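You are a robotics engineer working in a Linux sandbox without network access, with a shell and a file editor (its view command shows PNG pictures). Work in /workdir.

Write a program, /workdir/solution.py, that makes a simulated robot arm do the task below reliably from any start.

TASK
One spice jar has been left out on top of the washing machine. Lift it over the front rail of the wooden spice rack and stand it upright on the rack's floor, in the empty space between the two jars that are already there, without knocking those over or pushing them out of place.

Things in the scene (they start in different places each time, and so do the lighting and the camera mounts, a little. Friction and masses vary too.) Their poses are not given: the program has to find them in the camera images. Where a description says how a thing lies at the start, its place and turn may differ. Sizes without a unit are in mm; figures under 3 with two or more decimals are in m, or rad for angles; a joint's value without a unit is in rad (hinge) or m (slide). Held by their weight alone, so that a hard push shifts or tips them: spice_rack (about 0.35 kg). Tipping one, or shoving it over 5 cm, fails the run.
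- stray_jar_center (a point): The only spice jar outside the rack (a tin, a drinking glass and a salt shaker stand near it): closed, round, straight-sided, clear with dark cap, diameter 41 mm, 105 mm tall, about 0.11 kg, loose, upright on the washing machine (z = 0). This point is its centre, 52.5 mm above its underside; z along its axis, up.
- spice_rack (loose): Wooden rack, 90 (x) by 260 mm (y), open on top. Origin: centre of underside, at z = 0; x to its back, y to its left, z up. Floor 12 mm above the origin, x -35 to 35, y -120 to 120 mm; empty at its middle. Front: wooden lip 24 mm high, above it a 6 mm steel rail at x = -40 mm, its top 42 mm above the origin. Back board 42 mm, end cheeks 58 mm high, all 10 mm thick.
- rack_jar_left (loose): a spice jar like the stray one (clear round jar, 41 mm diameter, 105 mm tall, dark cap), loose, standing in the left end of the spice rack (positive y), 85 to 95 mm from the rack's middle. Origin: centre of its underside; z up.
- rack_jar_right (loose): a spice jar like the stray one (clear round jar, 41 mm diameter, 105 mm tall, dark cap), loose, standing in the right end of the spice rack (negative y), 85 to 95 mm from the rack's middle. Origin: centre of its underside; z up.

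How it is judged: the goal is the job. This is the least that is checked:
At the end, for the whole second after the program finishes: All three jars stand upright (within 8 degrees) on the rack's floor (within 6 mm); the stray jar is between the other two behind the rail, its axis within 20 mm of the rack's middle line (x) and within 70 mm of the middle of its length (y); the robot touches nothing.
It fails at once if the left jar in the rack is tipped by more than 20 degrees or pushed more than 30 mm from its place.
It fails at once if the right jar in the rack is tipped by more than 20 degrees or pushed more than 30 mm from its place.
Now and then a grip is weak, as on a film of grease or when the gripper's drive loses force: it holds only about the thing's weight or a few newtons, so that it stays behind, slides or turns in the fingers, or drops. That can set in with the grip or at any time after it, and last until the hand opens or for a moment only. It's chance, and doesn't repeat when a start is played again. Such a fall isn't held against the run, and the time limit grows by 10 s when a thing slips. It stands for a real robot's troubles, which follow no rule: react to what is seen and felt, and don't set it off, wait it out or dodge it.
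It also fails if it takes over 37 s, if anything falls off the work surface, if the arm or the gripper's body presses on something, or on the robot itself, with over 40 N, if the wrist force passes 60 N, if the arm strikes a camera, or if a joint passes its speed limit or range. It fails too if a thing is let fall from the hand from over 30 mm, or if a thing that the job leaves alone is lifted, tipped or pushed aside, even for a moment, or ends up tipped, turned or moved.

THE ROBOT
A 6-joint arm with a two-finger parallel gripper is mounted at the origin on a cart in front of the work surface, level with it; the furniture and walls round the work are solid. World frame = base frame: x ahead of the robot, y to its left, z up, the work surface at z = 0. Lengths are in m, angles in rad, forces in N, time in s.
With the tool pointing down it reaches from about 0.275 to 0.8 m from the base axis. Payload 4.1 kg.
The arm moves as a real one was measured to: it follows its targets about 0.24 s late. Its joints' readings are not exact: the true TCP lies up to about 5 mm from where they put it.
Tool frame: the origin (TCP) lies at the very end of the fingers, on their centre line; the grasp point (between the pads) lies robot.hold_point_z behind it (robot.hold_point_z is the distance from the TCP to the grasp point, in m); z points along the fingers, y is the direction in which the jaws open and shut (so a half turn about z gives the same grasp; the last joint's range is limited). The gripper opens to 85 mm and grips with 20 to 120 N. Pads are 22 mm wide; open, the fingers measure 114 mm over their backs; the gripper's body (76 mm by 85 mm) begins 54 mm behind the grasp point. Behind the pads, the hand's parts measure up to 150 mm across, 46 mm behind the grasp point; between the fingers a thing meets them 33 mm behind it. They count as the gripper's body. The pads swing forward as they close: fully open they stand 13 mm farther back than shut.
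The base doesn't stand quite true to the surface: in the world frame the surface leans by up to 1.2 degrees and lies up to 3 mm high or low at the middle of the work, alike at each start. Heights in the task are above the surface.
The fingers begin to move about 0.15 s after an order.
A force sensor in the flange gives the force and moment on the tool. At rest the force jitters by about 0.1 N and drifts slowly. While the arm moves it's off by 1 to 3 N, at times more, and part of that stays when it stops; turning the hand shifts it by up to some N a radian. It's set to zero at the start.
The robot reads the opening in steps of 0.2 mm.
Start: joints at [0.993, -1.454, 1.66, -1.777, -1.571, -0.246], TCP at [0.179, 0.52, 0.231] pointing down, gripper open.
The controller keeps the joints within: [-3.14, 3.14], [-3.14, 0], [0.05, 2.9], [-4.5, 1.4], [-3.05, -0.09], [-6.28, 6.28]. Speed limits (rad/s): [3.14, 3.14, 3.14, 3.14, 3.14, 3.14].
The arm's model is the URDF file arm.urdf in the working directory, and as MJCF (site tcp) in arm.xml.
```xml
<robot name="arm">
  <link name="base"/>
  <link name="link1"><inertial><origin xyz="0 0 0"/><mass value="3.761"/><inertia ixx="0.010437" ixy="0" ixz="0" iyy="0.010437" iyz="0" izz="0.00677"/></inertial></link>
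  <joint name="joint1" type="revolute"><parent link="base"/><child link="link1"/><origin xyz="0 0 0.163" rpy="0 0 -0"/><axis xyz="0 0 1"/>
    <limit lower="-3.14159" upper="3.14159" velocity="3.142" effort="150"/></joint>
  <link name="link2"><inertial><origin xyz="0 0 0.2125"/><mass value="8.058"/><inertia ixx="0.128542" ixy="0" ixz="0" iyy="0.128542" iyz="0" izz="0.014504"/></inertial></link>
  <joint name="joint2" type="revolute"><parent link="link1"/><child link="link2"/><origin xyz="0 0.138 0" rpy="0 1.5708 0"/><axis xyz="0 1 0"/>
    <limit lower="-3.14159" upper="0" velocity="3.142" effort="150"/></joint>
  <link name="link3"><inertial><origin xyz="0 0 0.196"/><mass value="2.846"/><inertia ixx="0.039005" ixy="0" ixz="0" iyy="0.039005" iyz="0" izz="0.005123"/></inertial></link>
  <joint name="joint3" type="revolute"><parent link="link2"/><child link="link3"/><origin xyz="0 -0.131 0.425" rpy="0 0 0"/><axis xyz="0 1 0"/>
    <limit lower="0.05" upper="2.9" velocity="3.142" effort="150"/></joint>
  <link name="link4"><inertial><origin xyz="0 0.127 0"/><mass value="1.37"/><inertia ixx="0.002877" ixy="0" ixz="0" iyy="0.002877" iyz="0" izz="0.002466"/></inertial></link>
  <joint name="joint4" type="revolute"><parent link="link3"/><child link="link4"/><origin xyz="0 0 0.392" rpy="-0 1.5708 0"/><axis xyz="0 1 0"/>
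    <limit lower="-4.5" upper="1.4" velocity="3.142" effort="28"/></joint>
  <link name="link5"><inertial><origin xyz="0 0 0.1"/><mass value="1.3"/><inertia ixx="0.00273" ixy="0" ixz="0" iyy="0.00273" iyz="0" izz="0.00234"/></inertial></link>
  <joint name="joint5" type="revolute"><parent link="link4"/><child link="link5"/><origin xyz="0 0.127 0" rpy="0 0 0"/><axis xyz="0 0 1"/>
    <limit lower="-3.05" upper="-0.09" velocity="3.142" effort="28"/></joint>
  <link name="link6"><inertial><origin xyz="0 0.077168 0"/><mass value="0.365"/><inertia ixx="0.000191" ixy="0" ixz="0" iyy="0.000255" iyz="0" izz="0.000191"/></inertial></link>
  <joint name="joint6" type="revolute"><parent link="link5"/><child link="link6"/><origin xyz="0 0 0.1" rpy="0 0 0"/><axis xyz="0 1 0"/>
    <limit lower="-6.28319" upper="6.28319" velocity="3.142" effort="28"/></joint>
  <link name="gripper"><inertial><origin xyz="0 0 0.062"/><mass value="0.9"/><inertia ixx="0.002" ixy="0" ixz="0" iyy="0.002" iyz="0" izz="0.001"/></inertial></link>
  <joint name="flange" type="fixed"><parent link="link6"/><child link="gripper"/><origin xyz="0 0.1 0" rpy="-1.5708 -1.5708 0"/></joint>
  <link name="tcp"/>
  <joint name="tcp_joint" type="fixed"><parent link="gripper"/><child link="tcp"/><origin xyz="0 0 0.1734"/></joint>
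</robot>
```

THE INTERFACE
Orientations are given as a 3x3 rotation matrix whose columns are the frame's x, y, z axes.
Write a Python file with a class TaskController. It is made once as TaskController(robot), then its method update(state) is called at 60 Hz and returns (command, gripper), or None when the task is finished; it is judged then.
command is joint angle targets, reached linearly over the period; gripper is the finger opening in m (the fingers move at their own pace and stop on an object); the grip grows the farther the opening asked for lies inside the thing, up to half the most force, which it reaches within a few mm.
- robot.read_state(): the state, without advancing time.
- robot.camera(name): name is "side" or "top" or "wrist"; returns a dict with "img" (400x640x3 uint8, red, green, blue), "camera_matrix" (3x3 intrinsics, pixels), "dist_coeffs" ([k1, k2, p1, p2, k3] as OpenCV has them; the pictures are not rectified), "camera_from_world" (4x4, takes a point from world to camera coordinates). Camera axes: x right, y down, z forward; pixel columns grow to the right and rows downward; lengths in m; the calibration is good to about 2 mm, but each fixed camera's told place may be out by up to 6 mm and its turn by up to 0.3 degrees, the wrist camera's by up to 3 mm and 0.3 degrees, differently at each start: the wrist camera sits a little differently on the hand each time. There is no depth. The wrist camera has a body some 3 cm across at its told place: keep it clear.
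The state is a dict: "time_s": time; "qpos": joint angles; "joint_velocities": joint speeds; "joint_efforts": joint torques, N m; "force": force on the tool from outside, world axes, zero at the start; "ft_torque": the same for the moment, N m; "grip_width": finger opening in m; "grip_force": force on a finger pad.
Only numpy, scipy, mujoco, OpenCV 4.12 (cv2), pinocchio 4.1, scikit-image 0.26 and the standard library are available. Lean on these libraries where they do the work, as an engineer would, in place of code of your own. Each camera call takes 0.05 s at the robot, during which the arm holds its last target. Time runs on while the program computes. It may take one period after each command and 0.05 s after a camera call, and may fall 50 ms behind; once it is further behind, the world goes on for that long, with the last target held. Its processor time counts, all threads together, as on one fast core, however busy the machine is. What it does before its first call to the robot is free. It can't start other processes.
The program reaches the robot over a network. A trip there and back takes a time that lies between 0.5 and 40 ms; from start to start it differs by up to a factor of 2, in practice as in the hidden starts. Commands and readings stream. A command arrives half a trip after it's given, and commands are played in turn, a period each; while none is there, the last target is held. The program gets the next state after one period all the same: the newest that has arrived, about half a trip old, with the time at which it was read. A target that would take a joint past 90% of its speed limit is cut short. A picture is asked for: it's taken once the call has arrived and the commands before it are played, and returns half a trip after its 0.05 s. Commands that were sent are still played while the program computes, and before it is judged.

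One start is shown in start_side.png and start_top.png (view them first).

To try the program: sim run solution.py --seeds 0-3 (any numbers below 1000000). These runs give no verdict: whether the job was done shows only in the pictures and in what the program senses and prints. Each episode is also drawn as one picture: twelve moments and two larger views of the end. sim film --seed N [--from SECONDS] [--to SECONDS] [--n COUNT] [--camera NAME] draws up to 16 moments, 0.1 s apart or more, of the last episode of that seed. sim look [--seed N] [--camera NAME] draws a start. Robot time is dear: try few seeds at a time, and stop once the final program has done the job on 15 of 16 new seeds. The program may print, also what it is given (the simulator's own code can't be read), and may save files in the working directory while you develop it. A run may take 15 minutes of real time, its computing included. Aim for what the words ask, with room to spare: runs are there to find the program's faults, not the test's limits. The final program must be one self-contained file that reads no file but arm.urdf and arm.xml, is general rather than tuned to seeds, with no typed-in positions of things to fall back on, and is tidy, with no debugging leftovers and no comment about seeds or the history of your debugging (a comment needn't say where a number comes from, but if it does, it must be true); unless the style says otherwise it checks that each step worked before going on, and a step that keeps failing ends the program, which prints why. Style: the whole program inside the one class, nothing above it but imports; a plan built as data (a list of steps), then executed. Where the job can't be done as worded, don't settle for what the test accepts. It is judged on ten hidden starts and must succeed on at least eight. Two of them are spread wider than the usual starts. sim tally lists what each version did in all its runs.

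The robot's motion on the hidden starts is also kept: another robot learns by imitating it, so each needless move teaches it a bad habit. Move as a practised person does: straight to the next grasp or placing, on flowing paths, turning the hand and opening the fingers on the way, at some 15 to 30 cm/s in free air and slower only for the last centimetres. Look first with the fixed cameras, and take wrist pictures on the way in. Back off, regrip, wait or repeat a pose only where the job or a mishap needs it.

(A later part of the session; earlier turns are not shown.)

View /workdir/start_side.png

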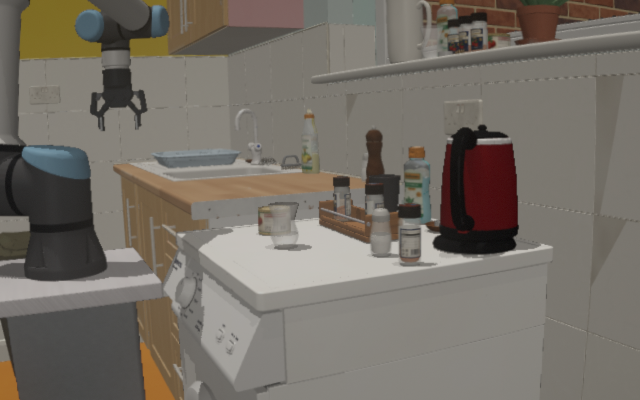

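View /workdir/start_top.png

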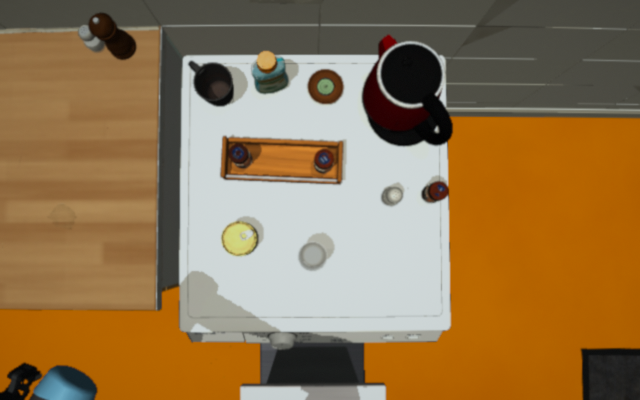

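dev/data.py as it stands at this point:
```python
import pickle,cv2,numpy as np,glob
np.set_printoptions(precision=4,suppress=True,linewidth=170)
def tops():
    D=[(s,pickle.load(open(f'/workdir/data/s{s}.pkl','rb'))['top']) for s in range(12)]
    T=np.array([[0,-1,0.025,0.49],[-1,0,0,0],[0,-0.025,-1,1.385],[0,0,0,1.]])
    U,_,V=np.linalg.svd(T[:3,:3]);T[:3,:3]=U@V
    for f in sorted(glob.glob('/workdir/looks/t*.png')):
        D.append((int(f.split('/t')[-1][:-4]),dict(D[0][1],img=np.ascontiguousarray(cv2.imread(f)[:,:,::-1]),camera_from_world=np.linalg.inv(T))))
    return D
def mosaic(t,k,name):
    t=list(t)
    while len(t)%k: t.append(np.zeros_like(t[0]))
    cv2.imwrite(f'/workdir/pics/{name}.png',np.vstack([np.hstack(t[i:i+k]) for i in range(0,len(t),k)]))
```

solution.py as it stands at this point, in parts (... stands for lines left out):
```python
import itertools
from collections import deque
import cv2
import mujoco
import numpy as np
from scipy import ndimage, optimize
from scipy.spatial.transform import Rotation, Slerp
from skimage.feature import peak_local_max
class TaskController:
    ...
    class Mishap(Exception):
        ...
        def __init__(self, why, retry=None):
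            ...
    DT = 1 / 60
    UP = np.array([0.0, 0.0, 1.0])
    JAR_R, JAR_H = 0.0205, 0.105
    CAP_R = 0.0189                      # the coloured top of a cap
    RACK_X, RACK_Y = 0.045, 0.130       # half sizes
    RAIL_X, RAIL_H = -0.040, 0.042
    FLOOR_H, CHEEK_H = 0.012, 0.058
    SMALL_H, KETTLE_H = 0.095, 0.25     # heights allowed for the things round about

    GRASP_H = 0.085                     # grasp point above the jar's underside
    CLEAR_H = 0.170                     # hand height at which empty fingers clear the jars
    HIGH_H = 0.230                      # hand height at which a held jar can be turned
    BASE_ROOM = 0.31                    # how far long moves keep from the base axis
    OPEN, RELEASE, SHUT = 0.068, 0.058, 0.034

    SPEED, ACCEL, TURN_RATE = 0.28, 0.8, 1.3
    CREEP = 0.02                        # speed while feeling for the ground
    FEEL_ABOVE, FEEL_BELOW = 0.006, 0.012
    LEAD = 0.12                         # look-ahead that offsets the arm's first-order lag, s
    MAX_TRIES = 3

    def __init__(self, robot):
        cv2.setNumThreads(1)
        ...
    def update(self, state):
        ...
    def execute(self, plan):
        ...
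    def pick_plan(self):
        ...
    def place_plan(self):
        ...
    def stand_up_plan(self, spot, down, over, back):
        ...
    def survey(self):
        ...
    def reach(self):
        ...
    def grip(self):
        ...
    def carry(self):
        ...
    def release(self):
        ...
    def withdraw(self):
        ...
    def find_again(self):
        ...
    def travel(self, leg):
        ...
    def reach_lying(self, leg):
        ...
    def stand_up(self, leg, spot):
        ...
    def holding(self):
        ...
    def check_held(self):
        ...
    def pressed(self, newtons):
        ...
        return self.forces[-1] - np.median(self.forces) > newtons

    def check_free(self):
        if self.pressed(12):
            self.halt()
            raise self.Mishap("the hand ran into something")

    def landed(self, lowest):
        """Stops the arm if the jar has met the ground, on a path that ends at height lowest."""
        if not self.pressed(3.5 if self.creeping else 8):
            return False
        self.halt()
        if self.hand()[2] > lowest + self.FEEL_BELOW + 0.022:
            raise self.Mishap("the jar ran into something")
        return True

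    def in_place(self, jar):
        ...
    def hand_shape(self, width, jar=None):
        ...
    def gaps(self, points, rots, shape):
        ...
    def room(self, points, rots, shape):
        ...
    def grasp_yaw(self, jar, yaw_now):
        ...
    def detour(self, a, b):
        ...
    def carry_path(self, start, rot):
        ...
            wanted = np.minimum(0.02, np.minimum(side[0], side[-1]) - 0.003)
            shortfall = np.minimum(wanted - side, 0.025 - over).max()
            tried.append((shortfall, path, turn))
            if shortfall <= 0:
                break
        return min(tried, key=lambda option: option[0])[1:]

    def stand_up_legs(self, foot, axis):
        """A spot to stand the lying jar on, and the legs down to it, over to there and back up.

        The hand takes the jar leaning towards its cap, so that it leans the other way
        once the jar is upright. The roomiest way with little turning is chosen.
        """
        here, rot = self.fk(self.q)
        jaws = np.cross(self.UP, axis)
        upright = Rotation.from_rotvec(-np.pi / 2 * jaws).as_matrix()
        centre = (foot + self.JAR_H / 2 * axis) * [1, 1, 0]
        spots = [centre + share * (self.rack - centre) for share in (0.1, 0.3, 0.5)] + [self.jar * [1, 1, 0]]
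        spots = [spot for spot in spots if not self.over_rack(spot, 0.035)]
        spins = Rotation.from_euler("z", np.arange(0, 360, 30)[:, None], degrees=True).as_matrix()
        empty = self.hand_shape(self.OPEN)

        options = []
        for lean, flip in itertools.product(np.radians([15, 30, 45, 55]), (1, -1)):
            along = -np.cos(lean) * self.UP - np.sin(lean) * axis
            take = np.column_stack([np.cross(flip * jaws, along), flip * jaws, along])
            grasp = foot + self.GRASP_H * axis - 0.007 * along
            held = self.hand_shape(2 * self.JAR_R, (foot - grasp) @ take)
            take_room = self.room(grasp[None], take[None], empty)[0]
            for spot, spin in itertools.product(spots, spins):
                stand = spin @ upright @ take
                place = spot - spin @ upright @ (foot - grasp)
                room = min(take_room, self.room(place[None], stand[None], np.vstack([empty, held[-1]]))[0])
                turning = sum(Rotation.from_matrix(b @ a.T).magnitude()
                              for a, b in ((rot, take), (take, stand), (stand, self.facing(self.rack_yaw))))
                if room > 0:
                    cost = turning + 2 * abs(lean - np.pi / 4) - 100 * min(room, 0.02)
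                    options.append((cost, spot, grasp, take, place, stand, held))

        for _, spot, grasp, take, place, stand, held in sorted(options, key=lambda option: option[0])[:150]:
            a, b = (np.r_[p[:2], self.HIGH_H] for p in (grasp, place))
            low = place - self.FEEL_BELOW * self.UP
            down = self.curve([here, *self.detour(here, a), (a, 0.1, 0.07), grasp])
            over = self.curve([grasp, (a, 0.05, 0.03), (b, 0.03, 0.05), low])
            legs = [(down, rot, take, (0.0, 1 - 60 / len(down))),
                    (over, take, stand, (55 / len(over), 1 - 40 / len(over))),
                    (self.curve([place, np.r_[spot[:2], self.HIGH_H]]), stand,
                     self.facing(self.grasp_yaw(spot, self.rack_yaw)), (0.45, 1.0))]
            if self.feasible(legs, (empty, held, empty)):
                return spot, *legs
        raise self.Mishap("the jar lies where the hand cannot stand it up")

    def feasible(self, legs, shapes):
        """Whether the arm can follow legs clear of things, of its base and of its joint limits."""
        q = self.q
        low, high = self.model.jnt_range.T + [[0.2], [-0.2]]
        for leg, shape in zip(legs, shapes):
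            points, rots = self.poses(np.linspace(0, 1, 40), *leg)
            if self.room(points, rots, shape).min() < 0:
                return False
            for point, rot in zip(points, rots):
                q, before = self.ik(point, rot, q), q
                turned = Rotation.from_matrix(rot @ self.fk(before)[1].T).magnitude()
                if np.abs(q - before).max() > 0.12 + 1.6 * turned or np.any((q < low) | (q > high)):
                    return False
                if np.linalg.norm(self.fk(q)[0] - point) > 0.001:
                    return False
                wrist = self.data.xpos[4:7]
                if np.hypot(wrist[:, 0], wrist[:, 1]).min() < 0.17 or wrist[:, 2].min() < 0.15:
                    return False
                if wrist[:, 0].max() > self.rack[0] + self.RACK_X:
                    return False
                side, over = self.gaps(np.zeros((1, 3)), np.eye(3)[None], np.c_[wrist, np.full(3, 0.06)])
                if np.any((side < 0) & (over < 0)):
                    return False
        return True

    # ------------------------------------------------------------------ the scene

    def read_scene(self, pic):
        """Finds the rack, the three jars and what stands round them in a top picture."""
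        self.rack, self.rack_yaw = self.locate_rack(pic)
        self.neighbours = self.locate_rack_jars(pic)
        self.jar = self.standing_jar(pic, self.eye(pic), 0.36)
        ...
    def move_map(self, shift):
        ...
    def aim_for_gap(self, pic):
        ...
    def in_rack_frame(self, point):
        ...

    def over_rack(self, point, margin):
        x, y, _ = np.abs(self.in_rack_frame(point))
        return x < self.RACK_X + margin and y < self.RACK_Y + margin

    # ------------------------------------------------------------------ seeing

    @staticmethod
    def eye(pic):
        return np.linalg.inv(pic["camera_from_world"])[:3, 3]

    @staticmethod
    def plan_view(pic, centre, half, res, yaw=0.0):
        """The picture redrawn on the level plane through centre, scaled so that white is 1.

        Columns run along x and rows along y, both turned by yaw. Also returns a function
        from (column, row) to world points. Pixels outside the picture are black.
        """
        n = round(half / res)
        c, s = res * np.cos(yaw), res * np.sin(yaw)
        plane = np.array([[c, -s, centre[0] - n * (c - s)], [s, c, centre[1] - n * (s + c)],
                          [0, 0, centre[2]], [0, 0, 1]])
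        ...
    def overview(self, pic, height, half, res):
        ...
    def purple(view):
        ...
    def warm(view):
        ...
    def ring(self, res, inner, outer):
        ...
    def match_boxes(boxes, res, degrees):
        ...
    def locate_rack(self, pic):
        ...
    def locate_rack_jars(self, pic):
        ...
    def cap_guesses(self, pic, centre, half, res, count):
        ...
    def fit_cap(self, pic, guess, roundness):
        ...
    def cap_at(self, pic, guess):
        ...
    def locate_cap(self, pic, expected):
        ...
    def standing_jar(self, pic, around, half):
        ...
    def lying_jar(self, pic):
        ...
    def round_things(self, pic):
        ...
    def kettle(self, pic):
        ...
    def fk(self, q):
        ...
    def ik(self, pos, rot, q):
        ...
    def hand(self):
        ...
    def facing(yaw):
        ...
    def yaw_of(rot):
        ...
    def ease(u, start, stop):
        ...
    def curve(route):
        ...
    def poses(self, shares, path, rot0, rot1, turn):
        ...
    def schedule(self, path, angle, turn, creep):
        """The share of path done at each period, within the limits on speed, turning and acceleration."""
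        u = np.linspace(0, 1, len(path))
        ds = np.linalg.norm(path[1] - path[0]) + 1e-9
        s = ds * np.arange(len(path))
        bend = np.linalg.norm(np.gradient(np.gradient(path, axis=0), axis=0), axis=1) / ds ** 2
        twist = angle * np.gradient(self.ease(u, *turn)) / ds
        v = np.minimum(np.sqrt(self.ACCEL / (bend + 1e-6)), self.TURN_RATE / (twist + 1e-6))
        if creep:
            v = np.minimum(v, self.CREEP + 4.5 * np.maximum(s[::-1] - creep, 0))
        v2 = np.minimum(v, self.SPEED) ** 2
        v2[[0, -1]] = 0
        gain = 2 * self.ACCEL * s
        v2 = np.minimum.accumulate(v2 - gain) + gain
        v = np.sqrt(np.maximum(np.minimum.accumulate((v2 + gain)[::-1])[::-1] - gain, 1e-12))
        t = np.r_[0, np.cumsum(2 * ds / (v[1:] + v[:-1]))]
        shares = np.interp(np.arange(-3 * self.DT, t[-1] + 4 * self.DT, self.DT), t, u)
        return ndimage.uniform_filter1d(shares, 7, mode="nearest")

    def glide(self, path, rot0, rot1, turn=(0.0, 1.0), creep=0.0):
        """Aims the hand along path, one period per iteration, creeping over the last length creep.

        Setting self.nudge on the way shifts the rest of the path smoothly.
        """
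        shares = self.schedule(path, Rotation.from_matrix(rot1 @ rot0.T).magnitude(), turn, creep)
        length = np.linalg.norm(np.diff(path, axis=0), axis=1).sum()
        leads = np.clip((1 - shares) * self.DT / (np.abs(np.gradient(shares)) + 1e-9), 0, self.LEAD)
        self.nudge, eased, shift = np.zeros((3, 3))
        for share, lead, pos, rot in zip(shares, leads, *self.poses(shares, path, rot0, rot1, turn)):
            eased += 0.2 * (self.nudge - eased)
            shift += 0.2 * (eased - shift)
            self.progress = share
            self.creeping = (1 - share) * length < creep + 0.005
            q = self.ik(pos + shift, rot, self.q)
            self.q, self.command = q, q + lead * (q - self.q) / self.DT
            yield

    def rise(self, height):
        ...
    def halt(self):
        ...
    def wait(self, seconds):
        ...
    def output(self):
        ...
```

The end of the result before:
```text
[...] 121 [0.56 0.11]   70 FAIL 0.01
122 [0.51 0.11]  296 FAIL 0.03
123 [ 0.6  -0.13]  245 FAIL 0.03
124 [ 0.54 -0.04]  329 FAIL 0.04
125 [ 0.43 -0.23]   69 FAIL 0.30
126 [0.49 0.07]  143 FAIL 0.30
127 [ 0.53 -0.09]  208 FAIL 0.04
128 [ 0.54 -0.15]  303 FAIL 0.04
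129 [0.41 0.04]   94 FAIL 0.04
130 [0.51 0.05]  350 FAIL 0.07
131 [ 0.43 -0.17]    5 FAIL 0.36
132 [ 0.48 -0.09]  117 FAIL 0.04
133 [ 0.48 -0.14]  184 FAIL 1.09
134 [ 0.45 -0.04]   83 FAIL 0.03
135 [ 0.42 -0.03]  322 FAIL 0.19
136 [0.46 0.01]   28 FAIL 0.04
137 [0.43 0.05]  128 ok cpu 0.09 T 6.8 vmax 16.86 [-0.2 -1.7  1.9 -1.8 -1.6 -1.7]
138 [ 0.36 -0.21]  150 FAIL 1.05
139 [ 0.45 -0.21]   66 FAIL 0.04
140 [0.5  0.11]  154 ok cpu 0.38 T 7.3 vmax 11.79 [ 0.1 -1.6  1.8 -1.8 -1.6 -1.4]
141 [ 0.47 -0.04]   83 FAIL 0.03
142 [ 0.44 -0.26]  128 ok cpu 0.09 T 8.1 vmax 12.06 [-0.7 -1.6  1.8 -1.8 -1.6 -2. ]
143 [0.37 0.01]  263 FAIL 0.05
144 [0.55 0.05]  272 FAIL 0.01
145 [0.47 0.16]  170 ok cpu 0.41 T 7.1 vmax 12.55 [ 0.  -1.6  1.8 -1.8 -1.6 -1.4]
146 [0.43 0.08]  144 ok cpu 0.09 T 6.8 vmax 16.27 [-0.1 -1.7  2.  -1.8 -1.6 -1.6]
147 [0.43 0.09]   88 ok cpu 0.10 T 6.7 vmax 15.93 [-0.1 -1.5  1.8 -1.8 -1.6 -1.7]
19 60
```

```bash
cd /workdir; cat > dev/t_l2.py <<'E'
import sys,re;sys.path.insert(0,'/workdir')
from data import *
from collections import Counter
src=open('solution.py').read();i=[0]
def rep(m): i[0]+=1;return 'WHY[(%d,[k for k,l in enumerate(legs) if l is leg][0])]+=1;return False'%i[0]
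WHY=Counter();exec(re.sub('return False\n',lambda m:rep(m)+'\n',src[src.index('import'):src.index('    def landed')].replace('return False','return  False')+src[src.index('    def landed'):].replace('return False\n        self.halt','return  False\n        self.halt')))
class R: hold_point_z=.0187
c=TaskController(R());c.mount=np.array([.0819,.0123,-.1228]);q0=np.array([0.993,-1.454,1.66,-1.777,-1.571,-0.246]);c.q=q0
log,pics,v=pickle.load(open('data/lie_0.442_-0.225.pkl','rb'));T=[p for n,s,p in pics if n=='top']
c.first_look=T[0];c.read_scene(T[0]);c.map_shift=np.zeros(3)
for xy in ((.33,-.2),(.4,-.15),(.36,0.05),(.5,-.12)):
  for a in range(0,360,45):
    WHY.clear();c.q=q0;ax=np.array([np.cos(np.radians(a)),np.sin(np.radians(a)),0])
    try: spot,*legs=c.stand_up_legs(np.r_[xy,.0205]-.0525*ax,ax);r='ok lean %.0f'%np.degrees(np.arccos(-legs[0][2][2,2]))
    except c.Mishap: r='FAIL'
    print(xy,a,r,dict(WHY))
c.q=q0
for leg in legs:
    Q=[c.q];P=[]
    for _ in c.glide(*leg): Q.append(c.command);P.append(c.q)
    v=np.abs(np.diff(Q,axis=0)).max(1)*60;print(v.round(1)[::2]);print((np.abs(np.diff(P,axis=0)).max(1)*60).round(1)[::2])
E
python3 dev/t_l2.py
```

```text
(0.33, -0.2) 0 ok lean 30 {}
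(0.33, -0.2) 45 ok lean 30 {(4, 1): 24, (2, 1): 2, (6, 1): 1}
(0.33, -0.2) 90 ok lean 45 {}
(0.33, -0.2) 135 FAIL {(4, 0): 150}
(0.33, -0.2) 180 FAIL {(4, 0): 150}
(0.33, -0.2) 225 FAIL {(4, 0): 150}
(0.33, -0.2) 270 ok lean 45 {(4, 0): 61, (4, 1): 9, (2, 1): 1}
(0.33, -0.2) 315 ok lean 45 {}
(0.4, -0.15) 0 ok lean 30 {(4, 1): 2, (2, 1): 1}
(0.4, -0.15) 45 FAIL {}
(0.4, -0.15) 90 FAIL {}
(0.4, -0.15) 135 FAIL {(4, 0): 133, (4, 1): 11, (2, 1): 2}
(0.4, -0.15) 180 FAIL {(4, 0): 150}
(0.4, -0.15) 225 FAIL {(4, 0): 146}
(0.4, -0.15) 270 ok lean 30 {(4, 0): 12, (4, 1): 1, (2, 1): 2}
(0.4, -0.15) 315 ok lean 45 {(4, 1): 1}
(0.36, 0.05) 0 FAIL {}
(0.36, 0.05) 45 FAIL {}
(0.36, 0.05) 90 FAIL {(4, 1): 18, (1, 1): 1}
(0.36, 0.05) 135 FAIL {}
(0.36, 0.05) 180 FAIL {}
(0.36, 0.05) 225 FAIL {(4, 0): 136}
(0.36, 0.05) 270 FAIL {}
(0.36, 0.05) 315 FAIL {}
(0.5, -0.12) 0 FAIL {}
(0.5, -0.12) 45 FAIL {}
(0.5, -0.12) 90 FAIL {}
(0.5, -0.12) 135 FAIL {}
(0.5, -0.12) 180 FAIL {}
(0.5, -0.12) 225 ok lean 30 {(4, 0): 10, (4, 1): 1}
(0.5, -0.12) 270 FAIL {}
(0.5, -0.12) 315 FAIL {}
[0.  0.1 0.1 0.2 0.3 0.4 0.4 0.5 0.5 0.6 0.6 0.7 0.6 0.6 0.6 0.6 0.6 0.6 0.6 0.7 0.7 0.7 0.7 0.7 0.8 0.8 0.8 0.8 0.8 0.9 0.9 0.9 0.9 0.9 1.  1.  1.  1.  1.  1.  1.1 1.1
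 1.1 1.1 1.1 1.1 1.1 1.  1.  1.  1.  1.  1.  0.9 0.9 0.9 0.9 0.8 0.8 0.8 0.7 0.7 0.7 0.6 0.6 0.6 0.5 0.5 0.5 0.5 0.5 0.5 0.5 0.5 0.5 0.6 0.6 0.6 0.6 0.6 0.6 0.5 0.5 0.5
 0.5 0.6 0.7 0.7 0.8 0.9 1.  1.  1.  0.9 0.9 0.9 0.9 0.9 0.9 0.9 0.8 0.6 0.5 0.4 0.  0.  0.  0.  0.  0.  0.  0.  0. ]
[0.  0.  0.  0.1 0.1 0.2 0.3 0.3 0.4 0.4 0.5 0.5 0.5 0.5 0.5 0.5 0.6 0.6 0.6 0.6 0.6 0.6 0.7 0.7 0.7 0.7 0.7 0.8 0.8 0.8 0.8 0.8 0.9 0.9 0.9 0.9 0.9 1.  1.  1.  1.  1.
 1.  1.  1.  1.  1.1 1.  1.  1.  1.  1.  1.  1.  1.  0.9 0.9 0.9 0.9 0.8 0.8 0.8 0.8 0.7 0.7 0.7 0.6 0.6 0.6 0.6 0.5 0.5 0.5 0.5 0.5 0.5 0.5 0.6 0.6 0.6 0.6 0.6 0.5 0.5
 0.5 0.5 0.5 0.6 0.6 0.7 0.8 0.8 0.8 0.9 0.9 0.9 0.9 0.9 0.9 0.9 0.8 0.8 0.7 0.6 0.5 0.4 0.4 0.3 0.2 0.1 0.1 0. ]
[0.  0.1 0.1 0.3 0.4 0.6 0.7 0.8 0.9 0.9 1.  1.1 1.  1.  0.9 0.9 0.9 0.8 0.8 1.4 2.  2.  1.7 1.5 1.3 1.3 1.3 1.3 1.3 1.3 1.3 1.3 1.3 1.3 1.3 1.3 1.3 1.3 1.3 1.3 1.3 1.3
 1.2 1.2 1.2 1.2 1.2 1.2 1.2 1.2 1.2 1.3 1.3 1.3 1.2 1.3 1.2 1.  0.7 1.5 0.8 0.8 0.7 0.6 0.4 0.3 0.1 0.  0.  0.  0.  0.  0.  0.  0. ]
[0.  0.  0.1 0.2 0.2 0.3 0.4 0.5 0.6 0.7 0.8 0.8 0.9 0.9 0.9 0.9 0.9 0.9 0.9 0.7 0.8 1.  1.2 1.2 1.3 1.3 1.3 1.3 1.3 1.3 1.3 1.3 1.3 1.3 1.3 1.3 1.3 1.3 1.3 1.3 1.3 1.3
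 1.3 1.3 1.2 1.2 1.2 1.2 1.2 1.2 1.2 1.2 1.2 1.3 1.2 1.2 1.1 1.1 1.  0.8 0.8 0.8 0.8 0.7 0.6 0.6 0.5 0.4 0.3 0.3 0.2 0.1 0.1 0.  0. ]
[16.3  0.1  0.1  0.3  0.3  0.5  0.5  0.6  0.7  0.8  0.8  0.7  0.6  0.4  0.3  3.7  2.8  1.9  1.4  1.3  1.3  1.4  1.3  1.4  1.4  1.3  1.3  1.3  1.3  1.3  1.3  1.3  1.3
  1.2  1.2  1.2  1.2  1.1  0.8  0.6  0.4  0.2  0.1  0.   0. ]
[0.  0.  0.1 0.1 0.2 0.3 0.3 0.4 0.5 0.5 0.6 0.6 0.6 0.6 0.5 0.9 1.3 1.4 1.4 1.4 1.4 1.4 1.4 1.4 1.4 1.4 1.3 1.3 1.3 1.3 1.3 1.3 1.3 1.3 1.3 1.2 1.2 1.1 0.8 0.6 0.3 0.2
 0.1 0.  0. ]
```

```bash
cd /workdir; python3 - <<'E'
s=open('solution.py').read()
a=s.index("    def stand_up_legs");b=s.index("    # ------------------------------------------------------------------ the scene")
s=s[:a]+'''    def stand_up_legs(self, foot, axis):
        """A spot to stand the lying jar on, and the legs down to it, over to there and back up.

        The hand takes the jar leaning towards its cap, so that it leans the other way
        once the jar is upright. Roomy ways with little turning are tried first.
        """
        here, rot = self.fk(self.q)
        jaws = np.cross(self.UP, axis)
        upright = Rotation.from_rotvec(-np.pi / 2 * jaws)
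        tips = (Rotation.from_euler("z", np.arange(0, 360, 30)[:, None], degrees=True) * upright).as_matrix()
        centre = (foot + self.JAR_H / 2 * axis) * [1, 1, 0]
        spots = [centre + share * (self.rack - centre) for share in (0.1, 0.3, 0.5)] + [self.jar * [1, 1, 0]]
        spots = [spot for spot in spots if not self.over_rack(spot, 0.035)]
        empty = self.hand_shape(self.OPEN)

        options = []
        for lean, flip in itertools.product(np.radians([12, 22, 33, 45, 55]), (1, -1)):
            along = -np.cos(lean) * self.UP - np.sin(lean) * axis
            take = np.column_stack([np.cross(flip * jaws, along), flip * jaws, along])
            grasp = foot + self.GRASP_H * axis - 0.007 * along
            above = np.r_[grasp[:2], self.HIGH_H]
            path = self.curve([here, *self.detour(here, above), (above, 0.1, 0.07), grasp])
            down = (path, rot, take, (0.0, 1 - 60 / len(path)))
            q = self.rehearse(self.q, down, empty)
            if q is None:
                continue
            held = self.hand_shape(2 * self.JAR_R, (foot - grasp) @ take)
            for spot, tip in itertools.product(spots, tips):
                place, stand = spot + tip @ (grasp - foot), tip @ take
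                room = self.room(np.array([grasp, place]), np.array([take, stand]), np.vstack([empty, held[-1]])).min()
                turning = sum(map(self.angle, (rot, take, stand), (take, stand, self.facing(self.rack_yaw))))
                if room > 0:
                    cost = turning + 2 * abs(lean - np.pi / 4) - 100 * min(room, 0.02)
                    options.append((cost, q, down, held, spot, place, stand))

        for _, q, down, held, spot, place, stand in sorted(options, key=lambda option: option[0]):
            grasp, take = down[0][-1], down[2]
            a, b = (np.r_[p[:2], self.HIGH_H] for p in (grasp, place))
            path = self.curve([grasp, (a, 0.05, 0.03), (b, 0.03, 0.05), place - self.FEEL_BELOW * self.UP])
            over = (path, take, stand, (55 / len(path), 1 - 40 / len(path)))
            back = (self.curve([place, np.r_[spot[:2], self.HIGH_H]]), stand,
                    self.facing(self.grasp_yaw(spot, self.rack_yaw)), (0.45, 1.0))
            q = self.rehearse(q, over, held)
            if q is not None and self.rehearse(q, back, empty) is not None:
                return spot, down, over, back
        raise self.Mishap("the jar lies where the hand cannot stand it up")

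    def rehearse(self, q, leg, shape):
        """The joint angles at the end of leg, or None if the arm cannot follow it safely from q."""
        points, rots = self.poses(np.linspace(0, 1, 32), *leg)
        if self.room(points, rots, shape).min() < 0:
            return None
        low, high = self.model.jnt_range.T + [[0.2], [-0.2]]
        for point, rot in zip(points, rots):
            allowed = 0.15 + 1.6 * self.angle(self.fk(q)[1], rot)
            q, before = self.ik(point, rot, q), q
            missed = np.linalg.norm(self.fk(q)[0] - point) > 0.001
            if missed or np.abs(q - before).max() > allowed or np.any((q < low) | (q > high)):
                return None
            # The wrist joints keep off the base, the surface, the things on it and all behind the rack.
            x, y, z = self.data.xpos[4:7].T
            near = np.hypot(x[:, None] - self.obstacles[:, 0], y[:, None] - self.obstacles[:, 1])
            hits = (near < self.obstacles[:, 3] + 0.06) & (z[:, None] < self.obstacles[:, 2] + 0.06)
            if np.hypot(x, y).min() < 0.16 or z.min() < 0.12 or hits.any() or x.max() > self.rack[0] + self.RACK_X:
                return None
        return q

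'''+s[b:]
s=s.replace('''    @staticmethod
    def ease(''','''    @staticmethod
    def angle(rot0, rot1):
        return np.linalg.norm(cv2.Rodrigues(rot1 @ rot0.T)[0])

    @staticmethod
    def ease(''')
s=s.replace("Rotation.from_matrix(rot1 @ rot0.T).magnitude(), turn","self.angle(rot0, rot1), turn")
s=s.replace("        self.nudge, eased, shift = np.zeros((3, 3))\n","        eased = self.fk(self.q)[0] - path[0]\n        self.nudge, shift = np.zeros(3), eased.copy()\n")
s=s.replace('''        v = np.minimum(np.sqrt(self.ACCEL / (bend + 1e-6)), self.TURN_RATE / (twist + 1e-6))
''','''        v = np.min([np.sqrt(self.ACCEL / (bend + 1e-6)), self.TURN_RATE / (twist + 1e-6),
                    np.sqrt(self.TURN_ACCEL * ds / (np.abs(np.gradient(twist)) + 1e-9))], axis=0)
''')
s=s.replace("    SPEED, ACCEL, TURN_RATE = 0.28, 0.8, 1.3\n","    SPEED, ACCEL = 0.28, 0.8\n    TURN_RATE, TURN_ACCEL = 1.3, 4.0\n")
open('solution.py','w').write(s)
E
python3 dev/t_lie.py | awk '{printf "%s\n",$0}' | cut -c1-100
```

```text
data/lie_0.384_-0.216.pkl None
the jar is not to be seen 0.8091317415237427
data/lie_0.442_-0.225.pkl None
(array([ 0.3798, -0.2022,  0.0205]), array([-0.9781,  0.2079,  0.    ])) 2.370096206665039 0.3996045
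the jar lies where the hand cannot stand it up 2.370096206665039
data/lie_0.499_0.159.pkl None
(array([0.4712, 0.1698, 0.0205]), array([-0.9659,  0.2588,  0.    ])) 2.3344829082489014 0.362003803
[0.4423 0.1776 0.    ] 0.49736571311950684
0 [ 0.43 -0.17]    1 FAIL 0.01
1 [0.56 0.08]   63 FAIL 0.01
2 [0.59 0.18]  129 ok cpu 0.12 T 7.3 vmax 1.73 [ 0.1 -1.4  1.6 -1.8 -1.6 -1.3]
3 [0.53 0.12]  224 ok cpu 0.07 T 7.6 vmax 1.97 [-0.  -1.4  1.7 -1.8 -1.6 -1.9]
4 [0.54 0.2 ]  209 ok cpu 0.12 T 7.2 vmax 2.88 [ 0.1 -1.4  1.6 -1.8 -1.6 -1.3]
5 [ 0.41 -0.09]  339 ok cpu 0.13 T 8.7 vmax 3.50 [-0.5 -1.7  2.  -1.8 -1.6 -2. ]
6 [0.52 0.18]  358 ok cpu 0.06 T 8.2 vmax 2.65 [ 0.1 -1.4  1.7 -1.8 -1.6 -1.5]
7 [ 0.44 -0.07]  263 FAIL 0.01
8 [0.46 0.02]  211 ok cpu 0.11 T 9.5 vmax 1.63 [-0.3 -1.7  2.  -1.8 -1.6 -2. ]
9 [0.51 0.  ]  104 FAIL 0.01
10 [ 0.43 -0.2 ]   15 FAIL 0.01
11 [0.44 0.03]  142 ok cpu 0.13 T 7.9 vmax 2.20 [-0.2 -1.7  1.9 -1.8 -1.6 -1.6]
100 [ 0.48 -0.15]  353 FAIL 0.01
101 [0.46 0.05]  352 FAIL 0.01
102 [ 0.55 -0.  ]  242 FAIL 0.01
103 [0.43 0.06]   23 FAIL 0.15
104 [ 0.49 -0.07]  313 FAIL 0.10
105 [ 0.47 -0.11]  242 ok cpu 0.09 T 8.3 vmax 1.70 [-0.3 -1.4  1.6 -1.8 -1.6 -2. ]
106 [ 0.5  -0.01]   71 FAIL 0.01
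107 [ 0.47 -0.19]  293 ok cpu 0.15 T 8.6 vmax 1.95 [-0.4 -1.4  1.7 -1.8 -1.6 -2.9]
108 [0.57 0.1 ]   23 FAIL 0.01
109 [0.52 0.07]  358 ok cpu 0.10 T 8.3 vmax 2.23 [-0.1 -1.5  1.7 -1.8 -1.6 -1.6]
110 [ 0.47 -0.15]  288 ok cpu 0.12 T 9.7 vmax 2.26 [-0.5 -1.6  1.8 -1.8 -1.6 -2.1]
111 [ 0.52 -0.01]  130 ok cpu 0.12 T 7.9 vmax 2.03 [-0.2 -1.6  1.9 -1.8 -1.6 -1.9]
112 [ 0.5  -0.21]  146 ok cpu 0.11 T 8.5 vmax 2.88 [-0.7 -1.4  1.7 -1.8 -1.6 -1.8]
113 [0.58 0.1 ]  304 FAIL 0.01
114 [ 0.5  -0.01]  271 FAIL 0.01
115 [ 0.48 -0.  ]  250 ok cpu 0.10 T 8.0 vmax 1.65 [-0.1 -1.4  1.7 -1.8 -1.6 -2.2]
116 [0.44 0.11]  284 ok cpu 0.14 T 8.0 vmax 2.45 [-0.1 -1.6  1.9 -1.8 -1.6 -1.8]
117 [ 0.34 -0.11]    4 FAIL 0.01
118 [ 0.45 -0.2 ]  142 ok cpu 0.09 T 8.4 vmax 2.84 [-0.6 -1.6  1.8 -1.8 -1.6 -2.1]
119 [0.53 0.07]  269 FAIL 0.01
120 [ 0.42 -0.19]  127 ok cpu 0.05 T 8.5 vmax 2.23 [-0.8 -1.7  2.  -1.8 -1.6 -2.5]
121 [0.56 0.11]   70 FAIL 0.01
122 [0.51 0.11]  296 FAIL 0.01
123 [ 0.6  -0.13]  245 FAIL 0.01
124 [ 0.54 -0.04]  329 FAIL 0.01
125 [ 0.43 -0.23]   69 ok cpu 0.05 T 8.7 vmax 1.57 [-0.7 -1.6  1.8 -1.8 -1.6 -2.1]
126 [0.49 0.07]  143 ok cpu 0.09 T 8.5 vmax 2.77 [-0.1 -1.5  1.8 -1.8 -1.6 -1.9]
127 [ 0.53 -0.09]  208 FAIL 0.01
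128 [ 0.54 -0.15]  303 FAIL 0.01
129 [0.41 0.04]   94 FAIL 0.01
130 [0.51 0.05]  350 ok cpu 0.06 T 8.4 vmax 2.46 [-0.3 -1.4  1.7 -1.8 -1.6 -2.2]
131 [ 0.43 -0.17]    5 ok cpu 0.06 T 8.8 vmax 3.13 [-0.6 -1.6  1.9 -1.8 -1.6 -2. ]
132 [ 0.48 -0.09]  117 FAIL 0.01
133 [ 0.48 -0.14]  184 ok cpu 0.10 T 9.1 vmax 2.05 [-0.4 -1.5  1.8 -1.8 -1.6 -2. ]
134 [ 0.45 -0.04]   83 FAIL 0.01
135 [ 0.42 -0.03]  322 ok cpu 0.12 T 8.6 vmax 2.57 [-0.4 -1.7  2.  -1.8 -1.6 -2.1]
136 [0.46 0.01]   28 FAIL 0.01
137 [0.43 0.05]  128 ok cpu 0.15 T 7.3 vmax 1.87 [-0.2 -1.7  1.9 -1.8 -1.6 -1.7]
138 [ 0.36 -0.21]  150 FAIL 0.04
139 [ 0.45 -0.21]   66 FAIL 0.01
140 [0.5  0.11]  154 ok cpu 0.11 T 7.4 vmax 2.40 [ 0.1 -1.6  1.8 -1.8 -1.6 -1.4]
141 [ 0.47 -0.04]   83 FAIL 0.01
142 [ 0.44 -0.26]  128 ok cpu 0.10 T 8.6 vmax 2.81 [-0.7 -1.6  1.8 -1.8 -1.6 -2. ]
143 [0.37 0.01]  263 FAIL 0.01
144 [0.55 0.05]  272 FAIL 0.01
145 [0.47 0.16]  170 ok cpu 0.12 T 7.4 vmax 2.84 [ 0.  -1.6  1.9 -1.8 -1.6 -1.4]
146 [0.43 0.08]  144 ok cpu 0.14 T 7.3 vmax 2.59 [-0.1 -1.7  2.  -1.8 -1.6 -1.6]
147 [0.43 0.09]   88 ok cpu 0.15 T 7.1 vmax 1.45 [-0.1 -1.5  1.8 -1.8 -1.6 -1.7]
29 60
```

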